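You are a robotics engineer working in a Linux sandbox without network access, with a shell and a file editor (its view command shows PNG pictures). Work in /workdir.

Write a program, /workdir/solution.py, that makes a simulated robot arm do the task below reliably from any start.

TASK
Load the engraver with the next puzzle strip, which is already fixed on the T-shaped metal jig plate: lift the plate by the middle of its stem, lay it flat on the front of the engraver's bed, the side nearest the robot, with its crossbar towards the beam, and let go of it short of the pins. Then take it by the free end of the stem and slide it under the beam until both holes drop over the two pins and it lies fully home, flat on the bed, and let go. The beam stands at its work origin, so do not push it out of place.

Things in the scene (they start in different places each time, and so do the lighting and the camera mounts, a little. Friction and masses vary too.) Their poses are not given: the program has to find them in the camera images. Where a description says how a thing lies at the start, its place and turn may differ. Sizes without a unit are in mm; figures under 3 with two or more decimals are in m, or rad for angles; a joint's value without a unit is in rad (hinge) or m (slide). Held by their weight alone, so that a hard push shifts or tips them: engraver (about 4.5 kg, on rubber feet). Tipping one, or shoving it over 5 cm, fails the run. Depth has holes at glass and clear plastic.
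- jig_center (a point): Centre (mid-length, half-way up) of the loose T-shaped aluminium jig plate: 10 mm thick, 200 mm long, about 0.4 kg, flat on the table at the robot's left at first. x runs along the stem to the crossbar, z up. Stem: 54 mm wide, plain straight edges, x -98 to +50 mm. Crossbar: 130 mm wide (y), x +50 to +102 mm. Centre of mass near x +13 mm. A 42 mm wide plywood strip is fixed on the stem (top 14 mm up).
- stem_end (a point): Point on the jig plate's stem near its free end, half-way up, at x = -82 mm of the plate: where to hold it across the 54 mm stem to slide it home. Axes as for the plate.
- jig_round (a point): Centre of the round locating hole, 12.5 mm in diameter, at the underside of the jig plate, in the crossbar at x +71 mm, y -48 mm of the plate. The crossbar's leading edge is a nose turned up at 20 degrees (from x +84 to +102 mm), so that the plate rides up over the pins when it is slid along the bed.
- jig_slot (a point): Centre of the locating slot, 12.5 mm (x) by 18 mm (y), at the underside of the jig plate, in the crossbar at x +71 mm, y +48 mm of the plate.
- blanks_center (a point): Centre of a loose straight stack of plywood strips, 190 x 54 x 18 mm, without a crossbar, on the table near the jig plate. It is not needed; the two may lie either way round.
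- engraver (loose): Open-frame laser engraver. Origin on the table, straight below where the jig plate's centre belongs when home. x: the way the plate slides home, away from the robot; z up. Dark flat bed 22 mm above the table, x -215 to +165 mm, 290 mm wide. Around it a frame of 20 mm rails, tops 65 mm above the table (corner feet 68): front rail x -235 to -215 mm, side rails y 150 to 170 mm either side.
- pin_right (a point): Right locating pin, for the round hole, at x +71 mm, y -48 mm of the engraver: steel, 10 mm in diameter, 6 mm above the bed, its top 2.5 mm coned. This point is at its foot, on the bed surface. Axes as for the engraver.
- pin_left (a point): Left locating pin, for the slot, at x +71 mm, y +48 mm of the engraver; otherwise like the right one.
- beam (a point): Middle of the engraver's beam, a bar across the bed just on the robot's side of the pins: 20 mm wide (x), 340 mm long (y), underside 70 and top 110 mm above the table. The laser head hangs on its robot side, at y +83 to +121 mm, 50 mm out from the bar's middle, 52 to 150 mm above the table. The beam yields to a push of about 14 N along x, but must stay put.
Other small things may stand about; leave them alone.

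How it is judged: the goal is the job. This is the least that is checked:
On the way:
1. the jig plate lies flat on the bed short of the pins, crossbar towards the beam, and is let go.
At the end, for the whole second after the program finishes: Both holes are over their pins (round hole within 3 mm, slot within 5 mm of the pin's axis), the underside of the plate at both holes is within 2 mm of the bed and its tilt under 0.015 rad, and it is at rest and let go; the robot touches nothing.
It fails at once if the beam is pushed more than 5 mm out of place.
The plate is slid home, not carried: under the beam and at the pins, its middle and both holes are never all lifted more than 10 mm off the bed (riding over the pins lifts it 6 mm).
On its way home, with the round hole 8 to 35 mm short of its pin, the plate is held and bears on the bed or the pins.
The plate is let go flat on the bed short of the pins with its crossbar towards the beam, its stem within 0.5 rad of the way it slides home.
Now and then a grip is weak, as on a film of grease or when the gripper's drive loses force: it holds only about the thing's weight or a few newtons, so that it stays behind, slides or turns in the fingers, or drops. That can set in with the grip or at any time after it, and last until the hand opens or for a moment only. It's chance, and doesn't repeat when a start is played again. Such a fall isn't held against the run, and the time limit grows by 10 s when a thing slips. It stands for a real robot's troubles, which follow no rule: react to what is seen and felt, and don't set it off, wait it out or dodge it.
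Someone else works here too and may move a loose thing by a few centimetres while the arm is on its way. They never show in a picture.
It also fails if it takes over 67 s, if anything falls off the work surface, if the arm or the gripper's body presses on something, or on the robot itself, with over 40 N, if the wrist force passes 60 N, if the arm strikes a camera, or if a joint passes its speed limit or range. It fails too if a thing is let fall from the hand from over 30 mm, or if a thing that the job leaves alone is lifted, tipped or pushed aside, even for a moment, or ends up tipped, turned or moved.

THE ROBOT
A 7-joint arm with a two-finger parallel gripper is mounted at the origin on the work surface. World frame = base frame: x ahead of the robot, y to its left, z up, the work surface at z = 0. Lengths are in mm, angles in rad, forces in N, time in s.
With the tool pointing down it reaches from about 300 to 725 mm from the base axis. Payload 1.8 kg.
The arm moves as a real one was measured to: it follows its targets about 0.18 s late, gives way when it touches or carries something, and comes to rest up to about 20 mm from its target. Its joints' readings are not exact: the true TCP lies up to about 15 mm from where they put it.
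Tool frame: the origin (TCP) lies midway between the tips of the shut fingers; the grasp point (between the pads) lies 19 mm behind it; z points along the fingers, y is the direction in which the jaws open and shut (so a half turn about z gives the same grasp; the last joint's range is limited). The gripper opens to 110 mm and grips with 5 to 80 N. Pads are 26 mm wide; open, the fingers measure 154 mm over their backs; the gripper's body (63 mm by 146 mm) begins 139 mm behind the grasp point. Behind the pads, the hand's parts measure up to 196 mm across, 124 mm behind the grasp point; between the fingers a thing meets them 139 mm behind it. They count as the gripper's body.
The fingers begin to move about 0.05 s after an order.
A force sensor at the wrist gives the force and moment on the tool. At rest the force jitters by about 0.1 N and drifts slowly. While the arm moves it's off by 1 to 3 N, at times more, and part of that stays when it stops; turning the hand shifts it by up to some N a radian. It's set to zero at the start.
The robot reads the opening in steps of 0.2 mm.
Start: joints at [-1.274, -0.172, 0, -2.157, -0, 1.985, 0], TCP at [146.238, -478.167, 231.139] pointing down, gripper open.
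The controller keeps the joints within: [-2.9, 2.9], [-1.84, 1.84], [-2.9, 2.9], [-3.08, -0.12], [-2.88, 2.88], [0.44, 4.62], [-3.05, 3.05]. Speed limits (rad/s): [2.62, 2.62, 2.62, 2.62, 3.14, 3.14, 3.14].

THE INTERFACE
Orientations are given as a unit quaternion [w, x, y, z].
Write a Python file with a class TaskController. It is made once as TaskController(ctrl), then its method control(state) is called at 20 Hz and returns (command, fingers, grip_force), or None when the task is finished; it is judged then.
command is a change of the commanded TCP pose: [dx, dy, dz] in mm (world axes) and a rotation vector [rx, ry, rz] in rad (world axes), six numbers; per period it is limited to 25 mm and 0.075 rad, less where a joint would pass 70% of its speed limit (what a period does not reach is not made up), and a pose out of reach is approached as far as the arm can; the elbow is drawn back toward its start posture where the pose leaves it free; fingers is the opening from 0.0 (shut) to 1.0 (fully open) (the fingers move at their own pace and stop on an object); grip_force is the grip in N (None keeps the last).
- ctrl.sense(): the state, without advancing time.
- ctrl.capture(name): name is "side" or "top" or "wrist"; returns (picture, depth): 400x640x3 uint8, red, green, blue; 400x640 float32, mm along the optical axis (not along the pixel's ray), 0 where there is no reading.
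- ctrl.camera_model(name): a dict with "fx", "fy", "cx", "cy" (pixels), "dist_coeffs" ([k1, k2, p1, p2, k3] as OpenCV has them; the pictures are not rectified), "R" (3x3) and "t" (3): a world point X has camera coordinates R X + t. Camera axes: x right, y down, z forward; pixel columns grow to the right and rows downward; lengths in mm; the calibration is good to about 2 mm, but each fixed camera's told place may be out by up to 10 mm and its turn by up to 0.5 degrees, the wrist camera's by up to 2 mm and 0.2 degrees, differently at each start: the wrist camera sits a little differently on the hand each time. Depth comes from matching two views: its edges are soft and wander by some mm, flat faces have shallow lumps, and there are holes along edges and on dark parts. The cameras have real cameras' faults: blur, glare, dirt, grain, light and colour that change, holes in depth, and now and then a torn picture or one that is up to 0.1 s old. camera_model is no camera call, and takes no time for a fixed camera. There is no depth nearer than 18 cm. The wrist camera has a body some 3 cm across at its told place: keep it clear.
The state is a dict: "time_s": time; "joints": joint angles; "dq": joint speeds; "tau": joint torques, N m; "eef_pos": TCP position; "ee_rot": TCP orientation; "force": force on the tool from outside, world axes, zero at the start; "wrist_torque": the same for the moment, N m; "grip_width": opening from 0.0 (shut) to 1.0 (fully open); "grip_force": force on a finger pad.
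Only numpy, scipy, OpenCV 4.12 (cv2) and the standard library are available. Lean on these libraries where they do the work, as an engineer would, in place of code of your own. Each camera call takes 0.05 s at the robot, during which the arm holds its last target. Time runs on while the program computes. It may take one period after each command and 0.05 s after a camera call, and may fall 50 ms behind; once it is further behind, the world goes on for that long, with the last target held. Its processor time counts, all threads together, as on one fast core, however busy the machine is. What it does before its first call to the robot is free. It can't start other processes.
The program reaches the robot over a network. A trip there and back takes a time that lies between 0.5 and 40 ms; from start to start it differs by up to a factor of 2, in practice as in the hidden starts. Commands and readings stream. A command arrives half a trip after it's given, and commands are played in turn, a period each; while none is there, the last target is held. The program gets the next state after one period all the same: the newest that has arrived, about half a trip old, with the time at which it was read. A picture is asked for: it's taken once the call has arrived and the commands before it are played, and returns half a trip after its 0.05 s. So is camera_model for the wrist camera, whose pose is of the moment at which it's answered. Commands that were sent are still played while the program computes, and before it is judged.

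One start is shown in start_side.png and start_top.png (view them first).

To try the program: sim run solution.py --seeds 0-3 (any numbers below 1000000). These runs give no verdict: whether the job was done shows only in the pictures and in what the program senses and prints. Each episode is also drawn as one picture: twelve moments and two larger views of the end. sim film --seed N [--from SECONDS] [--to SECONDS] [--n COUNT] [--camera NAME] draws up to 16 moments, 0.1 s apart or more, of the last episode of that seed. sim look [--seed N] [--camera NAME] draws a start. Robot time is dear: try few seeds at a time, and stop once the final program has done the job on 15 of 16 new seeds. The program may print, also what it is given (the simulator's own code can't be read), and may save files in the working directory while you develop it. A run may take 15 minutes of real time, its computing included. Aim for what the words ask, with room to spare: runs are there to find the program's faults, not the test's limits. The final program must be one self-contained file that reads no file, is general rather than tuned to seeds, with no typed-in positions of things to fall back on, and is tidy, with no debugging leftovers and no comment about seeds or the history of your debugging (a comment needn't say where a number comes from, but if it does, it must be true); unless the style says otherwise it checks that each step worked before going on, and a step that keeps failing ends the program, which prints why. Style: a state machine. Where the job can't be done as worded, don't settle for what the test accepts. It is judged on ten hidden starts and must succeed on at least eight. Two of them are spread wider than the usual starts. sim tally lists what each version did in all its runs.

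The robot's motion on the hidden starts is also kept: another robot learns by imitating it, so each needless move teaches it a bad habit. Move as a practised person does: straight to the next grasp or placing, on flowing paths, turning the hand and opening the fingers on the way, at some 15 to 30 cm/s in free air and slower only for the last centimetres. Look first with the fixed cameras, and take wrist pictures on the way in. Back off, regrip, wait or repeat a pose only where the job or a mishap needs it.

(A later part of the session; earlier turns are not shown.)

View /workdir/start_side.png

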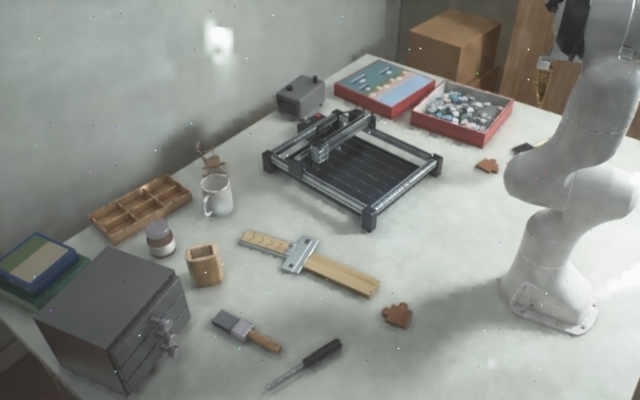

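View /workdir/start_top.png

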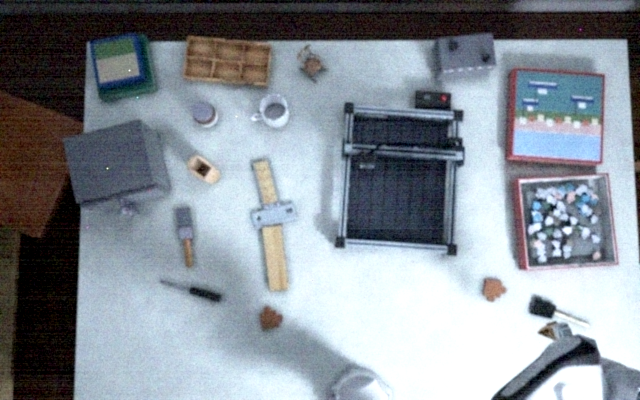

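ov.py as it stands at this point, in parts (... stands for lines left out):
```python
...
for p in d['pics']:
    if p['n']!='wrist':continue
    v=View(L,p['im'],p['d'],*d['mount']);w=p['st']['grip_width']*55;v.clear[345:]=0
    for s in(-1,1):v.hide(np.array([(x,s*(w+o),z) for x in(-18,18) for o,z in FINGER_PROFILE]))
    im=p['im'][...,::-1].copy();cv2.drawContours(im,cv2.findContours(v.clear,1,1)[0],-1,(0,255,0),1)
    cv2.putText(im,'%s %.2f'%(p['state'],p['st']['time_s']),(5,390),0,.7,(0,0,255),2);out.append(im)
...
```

```bash
cd /workdir; cat part1.py part2.py > solution.py; cat > ed.py <<'E'
class Ed:
    def __init__(s): s.s=open('solution.py').read()
    def rep(s,a,b):
        assert s.s.count(a)==1,(s.s.count(a),a); s.s=s.s.replace(a,b)
    def cut(s,a,b,new):
        i=s.s.index(a); j=s.s.index(b,i) if b else len(s.s); s.s=s.s[:i]+new+s.s[j:]
    def save(s): open('solution.py','w').write(s.s)
E
python3 - <<'E'
from ed import Ed
e=Ed()
e.cut('FINGER_PROFILE','\n','FINGER_PROFILE = ((-2, 3), (6, 3), (-2, -130), (42, -130), (42, -95))    # (out from the pad, tool z), padded')
e.rep('BEAM_X = 40.0\n','PLATE_BOXES = (((-104, 50), (-32, 32), (0, 14)), ((44, 110), (-71, 71), (0, 14)))      # padded\nPLATE_WEIGHT = 3.9\nBEAM_X = 40.0\n')
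e.rep('TIME_LIMIT = 67.0\n','')
e.rep('SLIDE_GRIP = 15.0\nSEAT_FORCE = 7.0','STEER_GRIP = 30.0\nPIVOT_GRIP = 15.0           # light enough for the plate to tip in the fingers under its own weight\nSEAT_FORCE = 5.5')
e.rep('OVERRUN = 6.0               # the slide aims this far past home, so that the pins are felt','OVERRUN = 7.0               # a plate that gets this far past home has missed the pins')
e.cut('        colour = picture.astype','        self.clear = np.ones','''        mixes = cv2.transform(cv2.log(picture.astype(np.float32) + 15), np.array(list(self.MIXES.values())))
        self.channels = dict(zip(self.MIXES, cv2.split(mixes)))
''')
e.rep('''    """One picture with its camera's pose, as brightness, wood colour and a point cloud."""
''','''    """One picture with its depth and its camera's pose."""

    # Mixes of log red, green and blue that bring out brightness, plywood and the bed's brown grooves.
    MIXES = {"light": (0.3, 0.4, 0.3), "wood": (0.6, 0.4, -1.0), "groove": (-0.5, 0.0, 1.0)}
''')
e.rep('"""World points and their wood colour."""','"""The depth picture as world points."""')
e.rep(' + self.position, self.channels["wood"][grid][seen]',' + self.position')
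e.s=e.s.replace('view.cloud()[0]','view.cloud()')
e.cut('# Spots on and beside the plate','    def places(self','''# Spots on and beside the plate, with the height and whether wood is expected there; None is any.
Patch = namedtuple("Patch", "spots height wood weight")
PLATE_PATCHES = (
    Patch(spots(np.linspace(-90, 29, 8), (-14, 0, 14)), STRIP_TOP, True, 2.0),
    Patch(spots((58, 76, 94), (-58, -34, -12, 12, 34, 58)), PLATE_TOP, False, 2.0),
    Patch(spots((44, 50), (-14, 0, 14)), PLATE_TOP, False, 0.5),
    Patch(spots(np.linspace(-80, 30, 5), (-22, 22)), PLATE_TOP, None, 0.4),
    Patch(spots(np.linspace(-80, 30, 5), (-28, 28)), None, False, 1.0),
    Patch(spots(np.linspace(-75, 38, 5), (-35, 35)), 0, False, 1.0),
    Patch(spots((60, 90), (-74, 74)), 0, False, 0.4),
    Patch(spots((111,), (-55, 55)), 0, None, 0.3),
    Patch(spots((-104, -112), (-14, 0, 14)), 0, False, 0.5),
)


class PlanView:
    """Height and colour on a square grid, for finding the plate on the table or on the bed.

    On the table the plate's colour mark is its plywood. On the dark bed, where the exposure may bleach
    the plywood, it is the whole plate's brightness.
    """

    CELL = 4.0

    def __init__(self, view, centre, half_size, floor):
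        self.corner = np.asarray(centre[:2]) - half_size
        self.size = int(2 * half_size / self.CELL)
        self.height, has_height = self.heights(view, floor)
        self.marked, has_colour = self.marks(view, floor)
        self.costs = []
        for patch in PLATE_PATCHES:
            mark = patch.wood if not floor else None if patch.height is None else patch.height > 0
            terms = []
            if patch.height is not None:
                terms.append(np.where(has_height, np.minimum((self.height - patch.height) ** 2 / 64, 1), UNSEEN_COST))
            if mark is not None:
                terms.append(np.where(has_colour, abs(self.marked - mark), UNSEEN_COST))
            if terms:
                self.costs.append((patch, (sum(terms) / len(terms)).ravel()))

    def heights(self, view, floor):
        points = view.cloud()
        row, col = np.rint((points[:, :2] - self.corner) / self.CELL).astype(int).T
        inside = (row >= 0) & (row < self.size) & (col >= 0) & (col < self.size) & (points[:, 2] < floor + 45)
        cell = (row * self.size + col)[inside]
        count, total = (cv2.GaussianBlur(np.bincount(cell, values, self.size ** 2).astype(np.float32)
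                                         .reshape(self.size, -1), (5, 5), 0.6)
                        for values in (None, points[inside, 2] - floor))
        return total / (count + 1e-6), count > 0.02

    def marks(self, view, floor):
        cells = np.indices((self.size, self.size)).transpose(1, 2, 0) * self.CELL + self.corner
        pixels = view.pixels(np.dstack([cells, np.full(cells.shape[:2], floor + (PLATE_TOP + STRIP_TOP) / 2)]))
        seen = cv2.remap(view.clear, pixels, None, cv2.INTER_NEAREST) > 0
        channel = cv2.GaussianBlur(view.channels["light" if floor else "wood"], (3, 3), 0.7)
        colour = cv2.remap(channel, pixels, None, cv2.INTER_LINEAR)
        bare = seen & (abs(self.height) < 4) & (self.height != 0)
        colour = (colour - (np.median(colour[bare]) if bare.any() else 0)) * seen
        if not floor:       # the light's colour varies over the table
            around = cv2.medianBlur(np.clip(colour * 200 + 128, 0, 255).astype(np.uint8), 45)
            colour -= (around.astype(np.float32) - 128) / 200
        strongest = cv2.dilate(cv2.blur(colour, (5, 5)), np.ones((41, 41)))
        return np.clip(1.6 * colour / np.clip(strongest, 0.16, 0.7 if floor else 0.4) - 0.3, 0, 1), seen

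''')
e.cut('    def places(self','    def plate_misfit','''    def places(self, mask, stride):
        return np.argwhere(mask[::stride, ::stride]) * stride * self.CELL + self.corner

''')
e.rep('for patch, cost in zip(PLATE_PATCHES, self.costs):','for patch, cost in self.costs:')
e.rep('sum(patch.weight for patch in PLATE_PATCHES)','sum(patch.weight for patch, _ in self.costs)')
e.cut('        strip = (self.wood > 0.5)','        if not len(places)','''        strip = (self.marked > 0.5) & (abs(self.height - STRIP_TOP) < 7)
        places = self.places((self.marked > 0.5) & (cv2.blur(strip.astype(np.float32), (17, 17)) > 0.2), 2)
''')
e.rep('abs(cv2.blur(plan.height, (61, 61)) - 38) < 16, 3)','cv2.blur((abs(plan.height - BED_Z) < 7).astype(np.float32), (61, 61)) > 0.33, 3)')
e.rep('wherever the plan is about as high as it is','wherever much of the plan is as high as its bed')
e.rep('UNSEEN_COST = 0.4','UNSEEN_COST = 0.35')
e.cut('        light, wood = profiles','        within =','''        response = np.zeros((len(runs), len(across)))
        for kind in set(self.kinds):
            own = self.kinds == kind
            profile = profiles(view.channels[kind])[own]
            response[own] = (10 * gaussian_filter1d(profile - profile.mean(), 3.5, order=2) if kind == "groove"
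                             else gaussian_filter1d(profile, 2.0, order=1))
''')
e.cut('            # The last rows keep','PLATE_OUTLINE = ','''            # Unknowns: x, y, yaw, a slight scale, and how far bright and wooden parts bleed over their edges.
            # Their priors keep the pose where it was in any direction that no piece pins down.
            kinds = self.kinds[shows]
            design = np.r_[np.c_[nx, ny, (x * ny - y * nx) / 100, y * ny / 100, kinds == "light", kinds == "wood"],
                           np.diag([0.03, 0.03, 0.03, 0.5, 0.2, 0.2])]
            wanted = np.r_[offsets, np.zeros(6)]
            best = least_squares(lambda move: design @ move - wanted, np.linalg.lstsq(design, wanted, rcond=None)[0],
                                 jac=lambda move: design, loss="cauchy", f_scale=reach / 5, ftol=1e-3)
            pose = compose(pose, best.x[:3] / [1, 1, 100])
        return pose, int((abs(best.fun[:-6]) < 0.8).sum())


''')
e.cut('    + [((x, -65)','    + [((x, -65)','    + [((-98, y + 12), (-98, y), PLATE_TOP, "light") for y in (-18, -6, 6)]\n')
e.rep('count = max(1, round(length / 22))','count = max(1, round(length / 18))')
e.rep("DELAY, INERTIA, TRIM_RATE, CATCH_UP, CREEP = 0.11, 0.008, 1.5, 1.0, 0.02","""INERTIA = np.array([0.014] * 3 + [0.007] * 3)       # over stiffness, s^2
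    DELAY = 0.135           # the hand is then this late on its path
    TRIM_RATE = 2.0         # 1/s
    CATCH_UP = 2.0          # 1/s: a joint's lag behind its path counts as this much wanted speed
    CREEP = 0.02            # rad/s: below this wanted speed, friction is only partly made up for""")
e.rep("self.path = deque([np.r_[0.0, self.pose]], maxlen=12)","self.path = deque([np.r_[self.time - PERIOD, self.pose]], maxlen=12)")
e.rep("self.path.append(np.r_[self.clock, reference])","self.path.append(np.r_[self.time, reference])")
e.rep("self.sample(self.path, self.clock - self.DELAY)","self.sample(self.path, self.time - self.DELAY)")
e.rep("        self.feedback = np.ones(6)          # 0 for an axis that is left to comply\n","")
e.rep("self.feedback * (self.expected - self.pose)","self.expected - self.pose")
e.rep('''    def stretch(self''','''    def ease_off(self, trim):
        """Stop pressing: stay where the hand is, with the trim from before it met something."""
        self.goal, self.strokes, self.trim = self.pose.copy(), [], trim.copy()
        self.path.clear()

    def stretch(self''')
e.rep("self.trim += self.TRIM_RATE * PERIOD * error","self.trim = self.trim + self.TRIM_RATE * PERIOD * error")
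e.cut('def twist_for','    twist = np.clip','''def twist_for(grasp, hand):
    """The hand's yaw nearest to a flat grasp pose that the last joint allows, and by how much it is off.

    Near a half turn, the hand keeps to the side to which it is already turned.
    """
    bearing = np.arctan2(grasp[Y], grasp[X])
    side = (hand[YAW] - np.arctan2(hand[Y], hand[X])) / 4
    side *= abs(side) > 0.6
    wanted = side + wrap(grasp[2] - bearing - side)
''')
e.rep("return bearing + twist, abs(wanted - twist)","return bearing + twist, twist - wanted")
e.rep("        self.deadline = TIME_LIMIT\n","")
e.rep('''                if self.arm.time > self.deadline - 1.5:
                    raise TaskFailed("out of time")
''','')
e.rep("survey -> reach -> grasp -> carry -> lay -> regrip -> slide -> release -> leave","""survey -> reach -> grasp -> carry -> lay -> regrip -> grasp -> slide -> release -> leave
    After a mishap, back_off looks again from the wrist and stand_back leads to a new survey.""")
e.rep("for x in (-18, 18) for out","for x in (-16, 16) for out")
e.cut("        if skew is not None:\n            self.skew","    def plate_in",'''        if skew is not None and abs(self.arm.velocity()[Z]) < 70:     # a picture may be older than it seems
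            self.skew = skew
        return skew is not None

    def sight_plate(self, view, search):
        """Update the plate's pose from a levelled view, searching around its last pose if asked."""
        guess = self.plate
        if search:
            guess, misfit = best_near(PlanView(view, guess, 220, self.floor).plate_misfit, guess, 64, 0.45)
            if misfit > (0.3 if self.floor else 0.22):
                return False
        pose, support = PLATE_OUTLINE.fit(view, guess, self.floor, (5, 2.5))
        if support >= 10:
            self.plate = pose
        return support >= 10

    def sight_engraver(self, view, search):
        """Update the engraver's pose from a levelled view, searching around its last pose if asked."""
        guess = self.engraver
        if search:
            guess, _ = best_near(partial(engraver_misfit, view), guess, 56, 0.18)
        for box in GANTRY_BOXES:
            view.hide(to_world(guess, spots(*box)))
        pose, support = BED_OUTLINE.fit(view, guess, 0.0, (7, 3))
        if support >= 12:
            self.engraver = pose
        return support >= 12

    def look_past_plate(self):
        """Measure the engraver from above, with the plate in the hand."""
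        view, hand = self.wrist_view()
        for box in PLATE_BOXES:
            view.hide(to_world(self.plate_in(hand), spots(*box) + [0, 0, hand[Z] - self.hold_z]))
        levelled = self.level(view, hand, BED_Z)
        yield
        return levelled and self.sight_engraver(view, True)

    def look_at_plate(self, held=False):
        """Measure the lying plate, the engraver if it lies on that, and the hold if it is held.

        Returns the view, or None if they are not seen.
        """
        view, hand = self.wrist_view()
        levelled = self.level(view, hand, self.floor)
        yield
        before = self.engraver
        if not levelled or (self.floor and not self.sight_engraver(view, False)
                            and (held or not self.sight_engraver(view, True))):
            return None
        if held:
            # While sliding, a picture's unknown age spoils its measure along the bed.
            self.engraver = compose(self.engraver, [relative(self.engraver, before)[X], 0, 0])
            self.plate = self.plate_in(hand)
        if not (self.sight_plate(view, True) or self.sight_plate(view, False)):
            return None
        if held:
            self.hold = relative(self.plate, flat(hand))
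        return view

''')
e.rep("twist_for(grasp, self.arm.pose)[0]]","twist_for(grasp, self.arm.goal)[0]]")
e.rep('''    def wait(self''','''    def over_bed(self, height):
        """The hand's pose with the plate at a height over the place where it is laid.

        If the wrist cannot turn it quite straight, its crossbar stays centred and keeps clear of the beam.
        """
        askew = twist_for(compose(self.on_bed(LAY_X), self.hold), self.arm.goal)[1]
        crossbar = self.on_bed(LAY_X + HOLE_X - 45 * abs(askew)) + [0, 0, askew]
        return self.hand_goal(compose(crossbar, [-HOLE_X, 0, 0]), self.hold, BED_Z + self.hold_z + height)

    def choose_hold(self):
        """By the stem's end if the plate lies ready to be slid, else mid-stem with the camera over the crossbar.

        Where the wrist cannot turn that far, the hand takes it the other way round.
        """
        end = relative(self.engraver, compose(self.plate, [SLIDE_GRASP_X, 0, 0]))
        if self.floor and abs(end[2]) < 0.45 and abs(end[Y]) < 80:
            return np.array([SLIDE_GRASP_X + max(-192 - end[X], 0), 0, 0])
        reachable = twist_for(compose(self.plate, [LIFT_GRASP_X, 0, 0]), self.arm.goal)[1] == 0
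        return np.array([LIFT_GRASP_X, 0, 0 if reachable else np.pi])

    def wait(self''')
e.cut("        calm, end = arm.force, arm.clock","            if arm.time_left() < 0.15",'''        calm, trim, end = arm.force, arm.trim, arm.clock + arm.time_left() + patience
        while arm.clock < end:
            error = arm.goal - arm.pose
            if np.linalg.norm(arm.force - calm) > 7:
                arm.ease_off(trim)
                return np.hypot(*error[:2]) < 2 * across and abs(error[Z]) < 5
''')
e.cut("    def reach(self)",None,'''    def reach(self):
        """Sweep over to the plate, turning on the way, and correct the aim from wrist pictures."""
        arm = self.arm
        self.hold = self.choose_hold()

        def hover():
            return self.hand_goal(self.plate, self.hold, self.floor + HOVER)

        duration = travel_time((hover() - arm.goal) * ACROSS)
        middle = (hover() + arm.goal)[:2] / 2
        if duration > 2 and np.linalg.norm(middle) < 400:       # bow the path away from the robot's base
            bow = np.r_[middle * (400 / np.linalg.norm(middle) - 1), 0, 0, 0, 0]
            arm.shift(bow, 0.6 * duration)
            arm.shift(-bow, 0.6 * duration, 0.4 * duration)
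        arm.move_over(hover(), duration)
        arm.move_z(hover()[Z], 1.6, max(duration - (0.5 if self.floor else 1.1), 0))
        arm.opening = APPROACH_OPENING
        yield from self.finish_strokes(early=0.8)
        if (yield from self.look_at_plate()):
            arm.move_over(hover(), 0.55)
        yield from self.finish_strokes(early=0.1)
        for _ in range(MAX_TRIES):
            if (yield from self.look_at_plate()):
                if abs(twist_for(compose(self.plate, self.hold), arm.goal)[1]) > 0.05:
                    self.setback("the wrist cannot turn far enough for this hold")
                    return self.back_off
                change = hover() - arm.goal
                if np.hypot(*change[:2]) < 10 and abs(change[YAW]) < 0.12:
                    return self.grasp
                arm.move(hover(), travel_time(change))
                yield from self.finish_strokes()
        self.setback("the plate is not where it was seen")
        return self.back_off

    def grasp(self):
        """Come down over the stem and close on it."""
        arm = self.arm
        to_slide = self.hold[X] < LIFT_GRASP_X
        goal = self.hand_goal(self.plate, self.hold, self.floor + TIP_CLEARANCE)
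        duration = 0.3 + np.linalg.norm((goal - arm.goal)[:3]) / 100
        arm.move_over(goal, min(duration, 0.45))
        arm.move_z(goal[Z], duration)
        if not ((yield from self.arrive(2.5, 1.2, 0.6))
                and (yield from self.close_on_stem(STEER_GRIP if to_slide else CARRY_GRIP))):
            self.setback("the fingers missed the stem")
            return self.back_off
        self.hold[X] = relative(self.plate, flat(arm.pose))[X]
        self.hold_z = arm.pose[Z] - self.skew[0] - self.floor
        return self.slide if to_slide else self.carry

    def hold_on(self, early):
        """Carry on until the strokes are nearly done. False if the plate is lost."""
        while self.arm.time_left() > early and self.has_stem():
            self.plate = self.plate_in(self.arm.pose)
            yield
        return self.has_stem()

    def carry(self):
        """Lift the plate, swing it over the frame and bring it down to just above the bed."""
        arm = self.arm
        arm.push = np.array([0, 0, PLATE_WEIGHT])
        arm.move_z(CARRY_Z, 1.25)
        arm.move_over(self.over_bed(0), travel_time((self.over_bed(0) - arm.goal) * ACROSS), 0.5)
        if not (yield from self.hold_on(0.3)):
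            return self.lost_plate
        for _ in range(2 * MAX_TRIES):
            if (yield from self.look_past_plate()):
                change = (self.over_bed(0) - arm.goal) * ACROSS
                arm.shift(change, travel_time(change))
                if np.hypot(*change[:2]) < 30 and abs(change[YAW]) < 0.05:
                    break
            if not (yield from self.hold_on(0.1)):
                return self.lost_plate
        else:
            raise TaskFailed("the engraver's bed is not seen from the wrist")
        arm.move_z(self.over_bed(12)[Z], 1.3)
        if (yield from self.hold_on(0.75)) and (yield from self.look_past_plate()):
            arm.move_over(self.over_bed(0), 0.45)
        return self.lay if (yield from self.hold_on(0.35)) else self.lost_plate

    def lay(self):
        """Lower the plate until the bed bears it, and let go."""
        arm = self.arm
        rest = self.over_bed(0)[Z]
        hanging, trim = arm.force[Z], arm.trim
        arm.move_z(rest - 6, 0.8)
        end = arm.clock + 2.5
        while arm.clock < end:
            if not self.has_stem():
                return self.lost_plate
            push, gap = arm.force[Z] - hanging, arm.pose[Z] - rest
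            if push > 20 or (push > 3.5 and gap < 3.5 and arm.velocity()[Z] > -12):
                break
            if push > 4:
                arm.grip = PIVOT_GRIP       # one end is down first
            yield
        arm.ease_off(trim)
        self.plate, self.floor = self.plate_in(arm.pose), BED_Z
        yield from self.open_fingers()
        return self.regrip

    def regrip(self):
        """Run the open fingers back along the stem to its free end."""
        arm = self.arm
        self.hold = self.choose_hold()

        def at_end(height):
            return self.hand_goal(self.plate, self.hold, BED_Z + height)

        change = (at_end(0) - arm.goal) * ACROSS
        duration = travel_time(change)
        if abs(change[YAW]) > 1:
            arm.move_z(at_end(60)[Z], 0.7)
            arm.shift(change, duration, 0.3)
            arm.move_z(at_end(HOVER)[Z], 0.7, duration - 0.3)
        else:
            arm.move_z(at_end(6)[Z], 0.3)
            arm.shift(change, duration)
        yield from self.finish_strokes()
        for _ in range(2):
            if (yield from self.look_at_plate()):
                return self.grasp
        self.setback("the plate is not where it was let go")
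        return self.back_off

    def slide(self):
        """Push the plate along the bed, steering from wrist pictures, until the pins stop it."""
        arm = self.arm

        def pushed_to(x):
            return self.hand_goal(self.on_bed(x), self.hold, BED_Z)

        def offset():
            return relative(self.engraver, self.plate_in(arm.pose))

        # A quick stroke that lines the plate up runs into a slow one over the pins.
        start = offset()
        in_line = abs(start[Y] + HOLE_X * start[2]) < 2.5 and abs(start[2]) < 0.03 and start[X] < -10
        run_up = max(RUN_UP_X, start[X]) if in_line else RUN_UP_X
        change = (pushed_to(run_up) - arm.goal) * ACROSS
        duration = 0.5 + np.linalg.norm(change[:2]) / 90 + 2 * abs(change[YAW])
        aim = 2 * OVERRUN
        arm.move_z(arm.pose[Z] - 0.5, 0.3)
        arm.shift(change, duration)
        arm.move_over(pushed_to(aim), 0.7 + (aim - run_up) / 32, duration - 0.6)
        looks = [arm.clock + duration + 0.1, arm.clock + duration - 0.3, arm.clock + 0.15]
        calm, trim, end = arm.force, arm.trim, arm.clock + arm.time_left() + 1.0
        while arm.clock < end and self.has_stem() and self.hold[X] < SLIDE_GRASP_X + 30:
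            if looks and arm.clock >= looks[-1]:
                looks.pop()
                if (yield from self.look_at_plate(held=True)):
                    arm.move_over(pushed_to(aim), max(travel_time((pushed_to(aim) - arm.goal) * ACROSS), 0.5))
            x, speed = offset()[X], to_local([0, 0, self.engraver[2]], arm.velocity()[:2])[X]
            resistance = to_local([0, 0, self.engraver[2]], calm - arm.force)[X]
            if x > RUN_UP_X - 5:
                arm.grip = PIVOT_GRIP
            if speed > 15:
                trim = arm.trim
            caught = resistance > SEAT_FORCE and abs(speed) < 5 and x > -5
            if caught or abs(resistance) > 3 * SEAT_FORCE or (x > OVERRUN and not looks):
                break
            yield
        arm.ease_off(trim)
        return self.release

    def release(self):
        """Let go and check that the plate lies flat with its holes over the pins."""
        arm = self.arm
        self.plate = self.plate_in(arm.pose)
        yield from self.wait(0.1)
        arm.move_z(arm.goal[Z] + 3, 0.4, 0.1)
        yield from self.open_fingers()
        for _ in range(3):
            view = yield from self.look_at_plate()
            lift = view and self.lift_at_holes(view)
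            along, across = to_local(self.engraver, to_world(self.plate, [HOLE_X, 0])) - [HOLE_X, 0]
            if lift is not None and lift < 3 and abs(along) < 6 and abs(across) < 4:
                print(f"The plate is home: holes {along:+.1f} mm along, {across:+.1f} mm across, {lift:+.1f} mm up.")
                return self.leave
        self.setback("the plate is not seen to have dropped over the pins")
        return self.regrip

    def leave(self):
        """Raise the hand clear of the plate."""
        self.arm.move_z(self.arm.goal[Z] + 70, 0.8)
        yield from self.finish_strokes()

    def lost_plate(self):
        self.setback("the plate slipped from the fingers")
        self.arm.halt()
        yield
        return self.back_off

    def back_off(self):
        """Open, rise and look for the plate from the wrist."""
        arm = self.arm
        yield from self.open_fingers()
        x, y = to_local(self.engraver, self.plate[:2])
        self.floor = BED_Z if abs(x + 25) < 190 and abs(y) < 145 else 0.0
        arm.move_z(max(arm.goal[Z], CARRY_Z if self.floor else 110), 0.9)
        yield from self.finish_strokes()
        for _ in range(2):
            if (yield from self.look_at_plate()):
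                return self.reach
        return self.stand_back

    def stand_back(self):
        """Move aside so that the fixed cameras see the work."""
        arm = self.arm
        arm.move_z(STAND_BACK[Z], 1.0)
        arm.move_over(STAND_BACK, travel_time(STAND_BACK - arm.goal), 0.3)
        yield from self.finish_strokes()
        return self.survey
''')
e.rep("        self.arm.opening = APPROACH_OPENING\n        for _","        self.arm.opening, self.arm.push = APPROACH_OPENING, np.zeros(3)\n        for _")
e.rep("PERIOD = 0.05\n","ACROSS = np.array([1, 1, 0, 1, 1, 1])       # all of a hand pose but its height\nPERIOD = 0.05\n")
e.rep("(goal - self.goal) * [1, 1, 0, 1, 1, 1]","(goal - self.goal) * ACROSS")
e.rep("[200.0, -380.0, 230.0,","[320.0, -400.0, 230.0,")
e.save()
E
sed -i 's/for x in(-18,18)/for x in(-16,16)/' ov.py
bash go.sh 0-2; python3 show.py 0; python3 show.py 1;python3 show.py 2; python3 show.py 1 3 30 3
```

```text
seed 0: ran (18.25 s, 0.2 s of it while the program computed)
  peaks (forces smoothed over 0.04 s; joint_speed as a share of its limit): {'wrist_N': 11.18, 'joint_speed': 0.35}
  printed:
    data/r_106.42.pkl
    0.01 reach; 4.87 grasp; 5.77 carry; 10.20 lay; 11.00 regrip; 12.02 grasp; 13.27 slide; 15.77 release; The plate is home: holes +0.6 mm along, +0.2 mm across, -0.2 mm up.
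    16.13 leave; 16.93 end; 
seed 1: ran (18.29 s, 0.42 s of it while the program computed)
  peaks (forces smoothed over 0.04 s; joint_speed as a share of its limit): {'wrist_N': 9.11, 'joint_speed': 0.32}
  printed:
    data/r_134.04.pkl
    0.08 reach; 4.92 grasp; 5.83 carry; 10.47 lay; 11.57 regrip; 12.58 grasp; 13.23 slide; 15.82 release; The plate is home: holes +1.5 mm along, -0.3 mm across, -0.1 mm up.
    16.18 leave; 16.98 end; 
seed 2: ran (18.61 s, 0.35 s of it while the program computed)
  peaks (forces smoothed over 0.04 s; joint_speed as a share of its limit): {'wrist_N': 10.27, 'joint_speed': 0.34}; upsets: ['jig was moved 19 mm at 4.1 s']
  printed:
    data/r_94.23.pkl
    0.10 reach; 5.17 grasp; 6.17 carry; 10.58 lay; 11.38 regrip; 12.40 grasp; 13.65 slide; 16.14 release; The plate is home: holes +0.9 mm along, +0.1 mm across, +0.0 mm up.
    16.50 leave; 17.30 end; 
seed 0 drawn, picture: /workdir/pics/film_13_0.png
seed 1 drawn, picture: /workdir/pics/film_13_1.png
seed 2 drawn, picture: /workdir/pics/film_13_2.png
3 run
   near r16 [532. -76.  -0.] 0.23
   near r24 [472.  264.   -3.1] 0.13
   near r24 [512.   268.     0.08] 0.24
   near r24 [464.  264.   -0.1] 0.27
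   near r24 [472.   256.    -2.62] 0.26
   near r24 [580.  108.    0.8] 0.56
   near r24 [580.    56.     1.42] 0.56
   near r24 [544.    28.     2.08] 0.52
   near r24 [616.    64.     0.18] 0.57
  ^ t=0.01 hand [ 145.88 -476.94  230.11   -1.27] skew [0. 0. 0.] hold [-6.  0.  0.] cpu 0.385
0.01 reach
   near r64 [480.   256.    -3.04] 0.08
   fit plate [482.77 257.43] -3.0568 n=34 from [2.89 1.19 0.02]
  ^ t=4.10 hand [483.35 259.25 121.92   3.09] skew [0. 0. 0.] hold [-6.  0.  0.] cpu 0.024
   near r64 [482.77 257.43  -3.06] 0.05
   fit plate [483.17 260.04] -3.0488 n=37 from [ 0.64  2.55 -0.01]
  ^ t=4.87 hand [488.28 262.18  32.15   3.23] skew [  4.43 -11.67 -24.91] hold [-6.  0.  0.] cpu 0.020
4.87 grasp
5.77 carry
   near r56 [528.   -84.     0.02] 0.22
   fit bed [528.1  -89.14] 0.0101 n=20 from [-0.05  5.14  0.01]
  ^ t=9.18 hand [434.69 -69.29 179.71   0.05] skew [  4.59 -18.14 -12.24] hold [-6.52  0.    0.  ] cpu 0.020
   near r56 [528.1  -85.14   0.03] 0.19
   fit bed [528.13 -85.99] 0.0170 n=29 from [-0.01  0.86  0.01]
  ^ t=9.85 hand [429.74 -87.82 123.5   -0.  ] skew [  4.59 -18.14 -12.24] hold [-6.52  0.    0.  ] cpu 0.010
10.20 lay
11.00 regrip
   fit bed [532.82 -81.66] 0.0219 n=48 from [-4.79 -4.23 -0.  ]
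   near r64 [439.1  -87.39   0.04] 0.11
   fit plate [439.07 -87.2 ] 0.0108 n=26 from [ 0.03 -0.18  0.03]
  ^ t=12.02 hand [361.34 -87.38  34.83   0.02] skew [  3.67 -11.89 -10.21] hold [-82.   0.   0.] cpu 0.038
12.02 grasp
13.27 slide
   fit bed [533.32 -81.64] 0.0211 n=41 from [-0.5  -0.01  0.  ]
   near r64 [439.09 -86.82   0.01] 0.16
   fit plate [436.12 -87.75] 0.0152 n=16 from [ 2.98  0.88 -0.  ]
  ^ t=13.53 hand [356.73 -87.89  28.39   0.01] skew [  3.69 -11.59 -10.52] hold [-79.93   1.23  -4.13] cpu 0.026
   fit bed [532.85 -83.03] 0.0205 n=38 from [-0.    1.39  0.  ]
   near r64 [488.78 -86.05   0.04] 0.15
   fit plate [491.07 -85.94] 0.0234 n=21 from [-2.29 -0.06  0.02]
  ^ t=14.30 hand [415.27 -85.9   28.72   0.02] skew [  3.94 -12.48 -11.63] hold [-82.22   1.34  -6.27] cpu 0.023
   fit bed [532.85 -83.37] 0.0189 n=40 from [-0.    0.33  0.  ]
   near r64 [504.66 -84.99   0.  ] 0.15
   fit plate [504.68 -85.11] 0.0224 n=19 from [-0.01  0.12 -0.02]
  ^ t=14.72 hand [424.09 -85.63  28.8    0.02] skew [  4.03 -12.97 -11.88] hold [-82.24   1.27  -3.94] cpu 0.023
15.77 release
   fit bed [532.87 -84.28] 0.0191 n=25 from [ 0.    0.91 -0.  ]
   near r64 [529.7  -83.79   0.02] 0.16
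   fit plate [533.51 -83.99] 0.0182 n=27 from [-3.8   0.27  0.  ]
  ^ t=16.13 hand [450.59 -83.97  27.4    0.02] skew [  4.19 -13.51 -11.51] hold [-82.24   1.27  -3.94] cpu 0.026
16.13 leave
16.93 end
   near r16 [652.    -4.    -0.04] 0.29
   near r24 [396.  356.    2.6] 0.07
   near r24 [1036.    500.     -0.08] 0.32
   near r24 [400.   356.    -0.44] 0.25
   near r24 [1076.    344.      0.04] 0.36
  ^ t=0.08 hand [ 145.86 -476.95  230.11   -1.27] skew [0. 0. 0.] hold [-6.  0.  0.] cpu 0.361
0.08 reach
   near r64 [404.   356.     2.62] 0.06
   fit plate [408.56 357.75] 2.5957 n=20 from [2.99 3.87 0.02]
  ^ t=4.21 hand [396.48 363.99 116.26   2.55] skew [0. 0. 0.] hold [-6.  0.  0.] cpu 0.022
   near r64 [404.56 357.75   2.64] 0.04
   fit plate [408.28 359.19] 2.6207 n=29 from [2.51 3.09 0.01]
  ^ t=4.92 hand [412.99 358.13  32.79   2.6 ] skew [  3.19  -5.48 -25.45] hold [-6.  0.  0.] cpu 0.020
4.92 grasp
5.83 carry
   near r56 [656.   -28.    -0.02] 0.21
   fit bed [655.85 -35.13] -0.0492 n=23 from [-0.2   7.13  0.03]
  ^ t=8.84 hand [546.91   3.21 178.99   0.01] skew [  4.2  -19.83 -16.24] hold [-11.97   0.     0.  ] cpu 0.020
   near r56 [659.85 -35.13  -0.07] 0.20
   fit bed [659.99 -32.48] -0.0466 n=27 from [-0.01 -2.66 -0.02]
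  ^ t=9.45 hand [551.91 -27.7  180.73  -0.06] skew [  4.29 -21.52 -15.09] hold [-11.97   0.     0.  ] cpu 0.020
   near r56 [655.99 -32.48  -0.09] 0.21
   fit bed [656.03 -31.68] -0.0413 n=25 from [-0.01 -0.8  -0.05]
  ^ t=10.12 hand [554.27 -30.48 121.55  -0.05] skew [  4.29 -21.52 -15.09] hold [-11.97   0.     0.  ] cpu 0.015
10.47 lay
11.57 regrip
   fit bed [661.72 -27.68] -0.0358 n=51 from [-5.55 -4.2  -0.01]
   near r64 [566.43 -27.56  -0.12] 0.14
   fit plate [565.27 -25.77] -0.0481 n=37 from [ 1.24 -1.73 -0.07]
  ^ t=12.58 hand [484.73 -26.74  33.33  -0.05] skew [  3.62 -14.33 -13.43] hold [-82.   0.   0.] cpu 0.015
12.58 grasp
13.23 slide
   fit bed [662.66 -27.19] -0.0369 n=44 from [-0.92 -0.52  0.  ]
   near r64 [569.41 -26.39  -0.09] 0.19
   fit plate [566.39 -25.53] -0.0448 n=30 from [ 3.05 -0.72 -0.04]
  ^ t=13.49 hand [483.49 -22.35  28.57  -0.05] skew [  3.75 -13.94 -14.34] hold [-84.58  -0.58  -3.79] cpu 0.029
   fit bed [661.69 -28.71] -0.0373 n=47 from [-0.    1.55  0.  ]
   near r64 [619.39 -23.42  -0.06] 0.20
   fit plate [615.32 -27.4 ] -0.0366 n=30 from [ 3.93  4.12 -0.02]
  ^ t=14.25 hand [537.03 -24.68  28.96  -0.04] skew [  4.13 -15.73 -13.75] hold [-84.5   -0.56  -4.29] cpu 0.024
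   fit bed [661.67 -29.21] -0.0372 n=46 from [ 0.   0.5 -0. ]
   near r64 [632.49 -26.73  -0.11] 0.21
   fit plate [632.39 -26.87] -0.0363 n=30 from [ 0.09  0.14 -0.08]
  ^ t=14.72 hand [550.35 -24.58  29.12  -0.04] skew [  4.28 -16.49 -14.16] hold [-84.41  -0.63  -1.9 ] cpu 0.028
15.82 release
   fit bed [661.63 -30.27] -0.0374 n=29 from [-0.    1.06  0.  ]
   near r64 [659.39 -30.11  -0.08] 0.19
   fit plate [663.16 -30.29] -0.0419 n=33 from [-3.77  0.02 -0.04]
  ^ t=16.18 hand [578.92 -26.69  28.75  -0.04] skew [  4.54 -18.22 -13.63] hold [-84.41  -0.63  -1.9 ] cpu 0.026
16.18 leave
16.98 end
   near r16 [ 564.   -144.      0.06] 0.28
   near r24 [584.   392.    -3.04] 0.07
   near r24 [640.  396.    0.1] 0.22
   near r24 [444.   372.     0.12] 0.28
   near r24 [620.  396.    0.1] 0.26
   near r24 [ 516.   -300.     -2.98] 0.47
   near r24 [ 512.   -312.     -0.22] 0.45
   near r24 [ 452.   -300.     -2.88] 0.47
   near r24 [ 500.   -296.     -0.38] 0.47
  ^ t=0.10 hand [ 145.86 -476.93  230.1    -1.27] skew [0. 0. 0.] hold [-6.  0.  0.] cpu 0.366
0.10 reach
   near r64 [592.   368.    -3.04] 0.06
   fit plate [596.73 369.95] -3.0676 n=18 from [4.86 1.6  0.03]
  ^ t=4.45 hand [575.66 382.63 111.47   3.16] skew [0. 0. 0.] hold [-6.  0.  0.] cpu 0.017
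   near r64 [592.73 369.95  -3.03] 0.05
   fit plate [595.86 370.82] -3.0442 n=34 from [3.2  0.56 0.02]
  ^ t=5.17 hand [604.96 369.75  33.29   3.22] skew [  3.06 -10.96 -29.6 ] hold [-6.  0.  0.] cpu 0.021
5.17 grasp
6.17 carry
   near r56 [ 560.   -160.      0.02] 0.23
   fit bed [ 560.02 -160.99] 0.0377 n=15 from [ 0.02  0.99 -0.02]
  ^ t=9.57 hand [ 464.11 -141.14  180.27    0.11] skew [  1.86 -25.87 -10.56] hold [-9.38  0.    0.  ] cpu 0.012
   near r56 [ 560.02 -160.99    0.04] 0.19
   fit bed [ 560.05 -161.74] 0.0478 n=24 from [ 0.    0.74 -0.01]
  ^ t=10.23 hand [ 458.54 -168.28  122.64    0.03] skew [  1.86 -25.87 -10.56] hold [-9.38  0.    0.  ] cpu 0.015
10.58 lay
11.38 regrip
   fit bed [ 557.47 -154.05] 0.0627 n=48 from [ 2.09 -7.84 -0.01]
   near r64 [ 465.94 -167.28    0.07] 0.11
   fit plate [ 469.8  -166.94] 0.0403 n=34 from [-3.87 -0.19  0.02]
  ^ t=12.40 hand [ 390.5  -168.36   31.24    0.04] skew [  1.95 -18.34  -8.91] hold [-82.   0.   0.] cpu 0.036
12.40 grasp
13.65 slide
   fit bed [ 557.59 -154.37] 0.0606 n=50 from [-0.1   0.33  0.  ]
   near r64 [ 473.98 -171.57    0.  ] 0.17
   fit plate [ 470.65 -167.83] 0.0542 n=29 from [ 3.12 -3.92 -0.05]
  ^ t=13.92 hand [ 388.63 -170.17   27.25    0.04] skew [  2.05 -18.3   -8.68] hold [-83.26   1.21 -11.11] cpu 0.026
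   fit bed [ 557.54 -155.12] 0.0617 n=45 from [ 0.    0.75 -0.  ]
   near r64 [ 516.11 -164.69    0.01] 0.17
   fit plate [ 512.06 -160.67] 0.0543 n=29 from [ 3.82 -4.23 -0.04]
  ^ t=14.63 hand [ 434.57 -163.98   27.51    0.05] skew [  2.28 -19.33  -9.43] hold [-83.22   1.2  -11.32] cpu 0.022
   fit bed [ 557.56 -155.55] 0.0616 n=44 from [-0.    0.43  0.  ]
   near r64 [ 528.23 -158.6     0.08] 0.18
   fit plate [ 528.08 -158.8 ] 0.0595 n=29 from [0.16 0.19 0.02]
  ^ t=15.09 hand [ 447.45 -161.88   27.63    0.05] skew [  2.42 -19.68  -9.68] hold [-83.06   1.23  -9.39] cpu 0.020
16.14 release
   fit bed [ 557.62 -156.45] 0.0609 n=30 from [-0.    0.91  0.  ]
   near r64 [ 554.5  -159.85    0.02] 0.18
   fit plate [ 558.48 -156.18] 0.0588 n=34 from [-4.19 -3.43 -0.04]
  ^ t=16.50 hand [ 474.77 -159.43   26.33    0.05] skew [  2.61 -20.62  -9.7 ] hold [-83.06   1.23  -9.39] cpu 0.027
16.50 leave
17.30 end
3.00 reach   z231.5 off [-263.3   58.6 1293. ] err [-3. -2.  1. -1.  0.  0.] trim [ 8.  2. -4.  7. 12. -7.] F [-1.6  0.5  0.3] w86.1 g0
3.15 reach   z230.7 off [-259.8   99.9 1475.8] err [ 3. -4.  1.  2. -0. -0.] trim [ 7.  3. -5.  6. 12. -7.] F [ 0.2  0.7  1. ] w86.1 g0
3.30 reach   z227.7 off [-259.3  143.4 1658.2] err [ 5. -3. -2.  8.  5. -1.] trim [ 6.  4. -4.  5. 11. -6.] F [-0.1  1.3 -0.8] w86.1 g0
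3.45 reach   z225.6 off [-262.2  188.9 1840.3] err [ 5.  0. -4. 15. 12. -3.] trim [ 4.  4. -3.  1.  8. -6.] F [-0.4  1.1  1.2] w86.1 g0
3.60 reach   z220.2 off [-265.1  231.1 2025.8] err [ 4.  1. -4.  6. 11. -1.] trim [ 3.  4. -2. -2.  5. -5.] F [-0.5  0.6 -0.9] w86.1 g0
3.75 reach   z206.3 off [-268.1  272.7 2211.1] err [ 3.  0. -4. -3.  6.  1.] trim [ 2.  4. -1. -2.  2. -5.] F [ 1.5  1.2  0.8] w86.1 g0
3.90 reach   z182.7 off [-271.   311.2 2383. ] err [ 2. -1. -2. -6.  5. -3.] trim [ 2.  4.  0. -0.  1. -5.] F [-1.8  1.6 -0.2] w86.1 g0
4.05 reach   z151.8 off [-273.1  340.8 2514. ] err [  1.  -3.  -1.  -4.   8. -12.] trim [ 1.  5.  1.  1. -1. -2.] F [-0.1  2.8  0.8] w86.1 g0
4.26 reach   z106.3 off [-276.4  364.5 2607.5] err [ -2.  -0.  -6.  -0.  10. -10.] trim [ 1.  5.  2.  1. -4.  2.] F [-0.6  0.2 -0.8] w86.1 g0
4.41 reach   z80.4 off [-275.7  369.7 2632.3] err [-2.  2. -2. -1.  7. -5.] trim [ 2.  5.  3.  1. -7.  4.] F [-1.7  1.9  0.9] w86.1 g0
4.56 reach   z58.5 off [-267.   363.6 2634.9] err [ 0.  2.  3.  3.  6. -2.] trim [ 2.  4.  3.  1. -8.  5.] F [-0.2  0.6  0.3] w86.1 g0
4.71 reach   z42.7 off [-257.3  354.8 2632.9] err [ 2.  1.  3.  5.  5. -3.] trim [  2.   4.   2.  -0. -10.   5.] F [ 1.  -1.5 -0.8] w86.1 g0
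4.92 grasp   z32.8 off [-258.6  355.2 2640.8] err [-1.  3.  1. -1. -1.  5.] trim [  2.   3.   1.  -1. -10.   5.] F [-0.9  0.7 -0.7] w86.1 g0
5.08 grasp   z32.0 off [-259.7  356.8 2645.5] err [-2.  5.  0. -1. -3.  9.] trim [  2.   2.   1.  -0. -10.   2.] F [-0.7  0.9  0.6] w86.1 g0
5.22 grasp   z24.7 off [-257.1  355.3 2654.3] err [  1.   3.   0.  -2. -13.   7.] trim [ 2.  0.  1.  0. -6. -0.] F [-0.3  1.   0.8] w86.1 g0
5.38 grasp   z11.8 off [-260.4  354.5 2659.6] err [-2.  2.  0. -3. -3.  0.] trim [ 2. -0.  1.  1. -4. -1.] F [-1.4  0.4 -1.5] w86.1 g0
5.53 grasp   z6.2 off [-259.8  351.8 2656.4] err [-2. -1.  1. -5.  2. -4.] trim [ 3. -0.  1.  2. -4. -0.] F [-0.5  0.7 -0.1] w86.1 g0
5.67 grasp   z5.8 off [-255.6  347.3 2656.8] err [ 2. -6.  1. -7.  0. -4.] trim [ 3.  1.  0.  4. -5.  1.] F [-0.2  0.4 -0.2] w63.2 g0
5.83 carry   z6.0 off [-259.5  350.3 2655. ] err [ 4. -6.  1. -6. -2. -6.] trim [ 2.  3.  0.  6. -4.  3.] F [-0.3 -0.9  2.5] w50.5 g60
5.97 carry   z6.4 off [-260.8  352.8 2654.5] err [ 2. -3.  1. -4. -2. -6.] trim [ 1.  4. -0.  7. -3.  4.] F [-1.4 -0.1 -3.7] w50.5 g60
6.12 carry   z12.8 off [-262.3  357.4 2660.2] err [ 1.  1.  2.  5.  6. -0.] trim [ 0.  4. -0.  6. -4.  5.] F [-0.7  1.1 -5.1] w50.5 g60
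6.28 carry   z32.5 off [-260.2  358.  2663.3] err [ 3.  2.  3.  6.  8.  3.] trim [-0.  4. -1.  5. -7.  5.] F [-0.6  0.6 -4.5] w50.5 g60
6.42 carry   z66.1 off [-257.4  357.6 2662.6] err [ 6.  1.  3.  4.  4.  2.] trim [-2.  3. -2.  3. -8.  4.] F [ 0.8  1.4 -3.8] w50.5 g60
6.58 carry   z106.8 off [-256.5  355.9 2648.1] err [ 6.  1.  3.  3. -3. -2.] trim [-4.  3. -3.  2. -8.  4.] F [-1.5  1.4 -2.4] w50.5 g60
6.72 carry   z143.6 off [-255.9  349.  2584. ] err [  3.   1.   2.   4. -10. -12.] trim [-5.  3. -4.  1. -6.  7.] F [-1.6  0.2 -1.7] w50.5 g60
6.88 carry   z168.3 off [-251.5  333.9 2462.2] err [  0.   0.   1.   4. -11. -15.] trim [-5.  3. -4. -0. -3. 11.] F [-0.4  0.8 -2.4] w50.5 g60
7.03 carry   z179.5 off [-241.5  313.  2294.1] err [ -1.   1.   1.   4. -12.  -7.] trim [-5.  2. -5. -1.  0. 14.] F [-0.9  0.7 -2.4] w50.5 g60
7.17 carry   z180.9 off [-230.7  288.5 2104.8] err [-3.  2.  1. -0. -9.  4.] trim [-5.  2. -5. -2.  3. 14.] F [-1.7  1.5 -4. ] w50.5 g60
7.33 carry   z180.5 off [-217.9  263.1 1907.2] err [-4.  2.  0. -3. -5.  9.] trim [-3.  1. -5. -1.  5. 12.] F [-1.3 -0.1 -3.4] w50.5 g60
7.47 carry   z179.7 off [-203.2  236.1 1704.1] err [-3.  1. -0. -4. -1.  9.] trim [-2.  1. -5.  0.  6.  9.] F [-0.1  0.7 -2. ] w50.5 g60
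7.62 carry   z179.2 off [-188.1  208.5 1498.9] err [-1. -0. -1. -4.  1.  6.] trim [-2.  1. -5.  1.  6.  7.] F [-1.6  0.5 -4. ] w50.5 g60
7.78 carry   z179.2 off [-173.8  180.9 1293.7] err [-1. -0. -1. -3.  3.  3.] trim [-2.  1. -5.  2.  5.  6.] F [-0.1 -0.1 -2.5] w50.5 g60
7.92 carry   z179.3 off [-161.5  153.5 1089.4] err [-2. -0. -1. -2.  4.  2.] trim [-1.  1. -4.  3.  4.  5.] F [-0.5 -0.1 -2.7] w50.5 g60
8.07 carry   z180.2 off [-148.9  126.3  886.2] err [-3.  1.  0. -1.  2.  1.] trim [-0.  1. -4.  3.  3.  5.] F [-1.6  1.5 -3.1] w50.5 g60
8.22 carry   z180.8 off [-135.2   98.5  683.4] err [-2.  1.  1. -0.  0.  0.] trim [ 1.  1. -4.  3.  3.  5.] F [-0.5  1.2 -4. ] w50.5 g60
8.38 carry   z180.7 off [-121.2   69.7  481. ] err [-1.  1.  1. -1. -1.  1.] trim [ 1.  0. -5.  3.  3.  4.] F [ 0.1  0.6 -1.9] w50.5 g60
8.53 carry   z180.2 off [-108.5   41.5  291.1] err [-0.  0.  0. -4. -2.  6.] trim [ 1.  0. -5.  4.  4.  3.] F [-0.1  0.  -4.2] w50.5 g60
8.68 carry   z179.6 off [-99.3  18.6 143.9] err [ 0. -0. -0. -7.  0. 15.] trim [ 1.  0. -5.  6.  4. -0.] F [ 0.1 -0.2 -4.7] w50.5 g60
8.89 carry   z178.9 off [-97.8  31.5  43. ] err [ 1. -2. -1. -4.  1. 10.] trim [ 1.  0. -4.  8.  4. -4.] F [ 0.2 -0.7 -4.1] w50.5 g60
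9.04 carry   z179.0 off [-96.6  27.3  20.6] err [ 0. -1. -1. -2.  0. 10.] trim [ 1.  1. -4.  8.  4. -7.] F [ 0.2  1.4 -4.1] w50.5 g60
9.19 carry   z180.5 off [-95.2  15.3   6.4] err [-0. -2.  1.  2.  2.  1.] trim [ 1.  1. -4.  8.  3. -9.] F [ 0.4  0.5 -3.1] w50.5 g60
9.34 carry   z181.0 off [-92.1   2.3  -7.6] err [ 0.  1.  1.  8. -0. -8.] trim [ 1.  1. -4.  6.  3. -7.] F [ 0.  -0.9 -3.4] w50.5 g60
9.55 carry   z180.5 off [-96.3   0.2  -9.5] err [-0.  3.  1.  9.  0. -7.] trim [ 1.  1. -5.  4.  3. -5.] F [ 0.3  0.8 -3.6] w50.5 g60
9.70 carry   z178.0 off [-95.7   1.1  -7.6] err [-1.  3. -0.  8.  1. -6.] trim [ 1. -0. -5.  1.  3. -3.] F [-0.   0.3 -2.4] w50.5 g60
9.85 carry   z166.0 off [-92.6   2.8  -3.8] err [ 0.  3. -2.  7. -2. -3.] trim [ 1. -1. -4. -1.  3. -2.] F [ 0.6  0.8 -2.1] w50.5 g60
10.00 carry   z131.0 off [-93.4  -1.5  -6.9] err [-1. -1. -4.  3. -1. -7.] trim [ 1. -1. -3. -3.  4. -1.] F [ 0.8  1.2 -3.3] w50.5 g60
10.22 carry   z104.9 off [-90.7  -5.4 -11.3] err [-3. -5. -8. -0.  5. -6.] trim [ 2. -0. -1. -3.  3.  1.] F [ 0.5 -0.6 -2.7] w50.5 g60
10.37 carry   z81.6 off [-90.7  -5.4  -6.1] err [-2. -5. -0. -3.  5. -2.] trim [ 3.  1. -0. -2.  1.  2.] F [ 0.6 -0.  -3.4] w50.5 g60
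10.52 lay     z61.1 off [-92.1  -3.2   0.4] err [-1. -3.  3. -4.  5.  1.] trim [ 3.  3. -1. -1. -0.  2.] F [ 0.3 -0.4 -4.7] w50.5 g60
10.67 lay     z47.4 off [-91.8  -1.    4.2] err [ 0. -1.  3. -5.  4.  4.] trim [ 3.  3. -2.  0. -2.  1.] F [-0.1  0.7 -4. ] w50.5 g60
10.82 lay     z38.3 off [-91.1  -0.    4.9] err [ 1. -0.  1. -4.  1.  5.] trim [ 3.  3. -2.  2. -2. -0.] F [-0.3  1.2 -3.8] w50.5 g60
10.97 lay     z30.5 off [-91.1  -0.4   3.1] err [ 1. -0. -1. -3. -1.  3.] trim [ 2.  3. -2.  3. -2. -1.] F [ 0.2  0.7 -3.2] w50.5 g60
11.12 lay     z28.8 off [-89.9  -0.5   0.8] err [ 2. -1.  3. -2. -4.  1.] trim [ 2.  3. -3.  3. -1. -2.] F [-0.1  0.4 -0.8] w51.8 g15
11.27 lay     z28.8 off [-89.7  -0.2   1.2] err [ 2. -0.  6. -1. -5.  1.] trim [ 1.  4. -4.  4.  0. -2.] F [ 0.3  0.1 -1.6] w51.8 g15
11.42 lay     z28.7 off [-89.7   0.4   2. ] err [ 0.  0.  0.  0.  0.  0.] trim [ 3.  2. -0. -2.  1.  3.] F [ 0.3  0.1 -0.6] w51.8 g15
11.57 regrip  z28.7 off [-19.6   1.1   2.6] err [ 0.  1. -0.  1. -0.  1.] trim [ 3.  2. -0. -2.  1.  2.] F [ 0.1  0.2 -0.2] w73.7 g0
11.72 regrip  z28.8 off [-19.5   2.9   5.1] err [ 0.  2. -0.  1. -0.  3.] trim [ 3.  1. -0. -3.  1.  2.] F [ 0.2  0.1 -0.5] w85.4 g0
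11.87 regrip  z30.8 off [-23.9   3.3   8.4] err [ 3.  2. -1. -2. -2.  6.] trim [ 2.  1. -0. -2.  1.  0.] F [ 1.1  0.7  1. ] w85.9 g0
12.02 regrip  z30.2 off [-42.2   2.1   5.7] err [ 3.  1. -2. -7. -4.  4.] trim [ 1.  0.  0. -1.  3. -1.] F [ 2.1 -0.1 -0.4] w86.1 g0
12.17 regrip  z31.8 off [-65.6   2.5   4.9] err [ 3.  2. -1. -4. -3.  3.] trim [ 0. -0.  1.  1.  4. -2.] F [-0.5  1.3 -0.5] w86.1 g0
12.32 regrip  z34.5 off [-81.    1.6   1.8] err [ 4.  1.  2. -1. -3. -0.] trim [-1. -1.  0.  1.  4. -3.] F [-0.5  0.4 -0.1] w86.1 g0
12.47 regrip  z34.0 off [-88.3  -2.2  -5.4] err [ 1. -2.  2. -0.  2. -7.] trim [-2. -0. -0.  1.  5. -1.] F [-0.1  0.6  0.7] w86.1 g0
12.68 grasp   z32.4 off [-96.4  -6.2 -11.3] err [-1. -2.  0.  0.  6. -8.] trim [-2.  0. -1.  1.  3.  1.] F [ 0.1  0.4  0.4] w86.1 g0
12.83 grasp   z30.2 off [-97.1  -3.8 -12.6] err [-1. -1. -0.  1.  1. -5.] trim [-1.  1. -1.  1.  2.  3.] F [ 0.3  0.6  0.1] w86.1 g0
12.98 grasp   z28.5 off [-98.1  -2.7 -13.6] err [-2. -1.  1. -1.  1. -1.] trim [-1.  1. -1.  2.  2.  4.] F [ 0.2  0.4 -0. ] w86.1 g0
13.13 grasp   z28.5 off [-98.1  -2.2 -12.9] err [-2. -1.  1. -1.  1. -1.] trim [-0.  1. -1.  2.  2.  4.] F [ 0.   0.9 -0. ] w51.3 g30
13.28 slide   z28.5 off [-96.5  -2.1 -12.7] err [-2. -0.  1. -1.  1. -0.] trim [ 0.  1. -1.  2.  2.  4.] F [ 0.2  0.4 -0.1] w51.3 g30
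13.49 slide   z28.6 off [-93.7  -1.8  -7.8] err [-1. -0.  1. -1.  0. -1.] trim [ 1.  1. -2.  3.  1.  4.] F [-1.   0.4 -0.9] w51.3 g30
13.64 slide   z28.6 off [-88.3  -2.   -6.1] err [ 0. -1.  1. -2.  3.  0.] trim [ 1.  2. -2.  3.  1.  4.] F [-0.6  0.7 -1.6] w51.3 g30
13.79 slide   z28.7 off [-77.9  -2.7  -5.3] err [ 1. -2.  1. -2.  5.  1.] trim [ 0.  2. -2.  3. -0.  4.] F [-0.3  0.2 -0.7] w51.3 g30
13.94 slide   z28.8 off [-64.1  -2.7  -4.6] err [ 1. -2.  1. -2.  4.  1.] trim [ 0.  3. -2.  4. -2.  4.] F [-0.6  0.7  0.1] w51.3 g30
14.09 slide   z28.9 off [-50.7  -2.1  -0.8] err [ 0. -2.  1. -2.  3.  2.] trim [-0.  3. -2.  5. -3.  3.] F [-0.1  0.6  1.2] w51.3 g30
14.30 slide   z29.0 off [-38.    0.4   2.3] err [ 1. -1.  1. -3. -0.  2.] trim [-0.  4. -3.  5. -3.  3.] F [-0.3  0.4  1.4] w51.5 g15
14.45 slide   z29.0 off [-33.3   0.9   3.3] err [-1. -1.  1. -3. -1.  2.] trim [-0.  4. -3.  6. -3.  2.] F [-1.2  0.9  0.7] w51.5 g15
14.60 slide   z29.1 off [-28.2   0.9   3.5] err [-2.  0.  1. -2.  3.  3.] trim [ 0.  4. -3.  7. -3.  1.] F [-1.3  0.9  1.2] w51.5 g15
14.82 slide   z29.2 off [-24.5   1.1   0.7] err [-2.  1.  1. -2.  4.  3.] trim [ 1.  4. -4.  8. -4.  0.] F [-1.9  0.5  1.7] w51.5 g15
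14.97 slide   z29.3 off [-20.1   0.4  -0.7] err [-2.  0.  1. -2.  3.  1.] trim [ 2.  4. -4.  8. -5. -0.] F [-2.1  0.6  2.3] w51.5 g15
15.12 slide   z29.4 off [-15.   -0.5  -2.1] err [-2. -0.  1. -2.  2. -1.] trim [ 2.  4. -4.  9. -5. -0.] F [-2.   0.6  1.9] w51.5 g15
15.27 slide   z29.5 off [-7.4 -0.8 -2.4] err [ 1. -1.  1. -2. -4. -2.] trim [ 2.  4. -5.  9. -5.  1.] F [-1.   1.1  2.2] w51.5 g15
15.42 slide   z29.2 off [-0.2 -0.6 -1.9] err [ 3. -1.  1. -2. -7. -2.] trim [ 2.  4. -5. 10. -3.  1.] F [-1.3  0.3  6.4] w51.5 g15
15.57 slide   z29.2 off [ 1.5 -0.7 -2.1] err [ 0. -0.  1. -2.  2. -2.] trim [ 1.  4. -6. 11. -3.  2.] F [-2.7  0.5  2.9] w51.5 g15
15.72 slide   z29.1 off [ 1.6 -0.8 -2.4] err [-5. -0.  1. -2. 11. -2.] trim [ 2.  4. -6. 11. -5.  2.] F [-4.1  0.5  4.2] w51.5 g15
15.87 release z29.1 off [ 1.8 -0.8 -2.5] err [ 0.  0. -0.  0.  1. -0.] trim [ 1.  4. -5. 10. -3.  1.] F [-6.3  0.3  6.5] w51.5 g15
16.02 release z29.0 off [ 1.7 -0.8 -2.5] err [-0.  0. -0.  0.  1.  0.] trim [ 1.  4. -5. 10. -3.  1.] F [ 0.7  0.4  0.3] w58.5 g0
16.23 leave   z28.8 off [ 1.6  1.1 -1.2] err [-0.  1. -1.  1.  1.  1.] trim [ 1.  4. -5. 10. -3.  1.] F [ 0.1  0.6  0.1] w85.6 g0
16.38 leave   z30.2 off [ 2.7  1.3 -1. ] err [ 1.  1. -2.  1. -1.  1.] trim [ 1.  4. -5. 10. -3.  1.] F [ 0.2  0.5 -0.8] w86.1 g0
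16.53 leave   z42.2 off [ 5.3  1.3 -1.4] err [ 4.  1. -4.  1. -2.  1.] trim [ 0.  3. -4. 10. -3.  0.] F [-0.2  0.6 -1.6] w86.1 g0
16.68 leave   z66.6 off [ 7.2  1.5 -2. ] err [ 5.  1. -3.  1. -4.  0.] trim [-1.  3. -3.  9. -2.  0.] F [ 0.8  0.5  0.7] w86.1 g0
16.83 leave   z89.9 off [ 6.9  1.6 -2.7] err [ 5.  1. -2.  2. -9. -0.] trim [-3.  3. -2.  9.  1.  0.] F [ 0.8  0.9  0.3] w86.1 g0
16.98 end     z100.5 off [ 4.7  1.6 -3. ] err [ 3.  1.  1.  2. -9. -1.] trim [-4.  3. -2.  9.  3.  0.] F [-0.1  0.4  1.2] w86.1 g0
```

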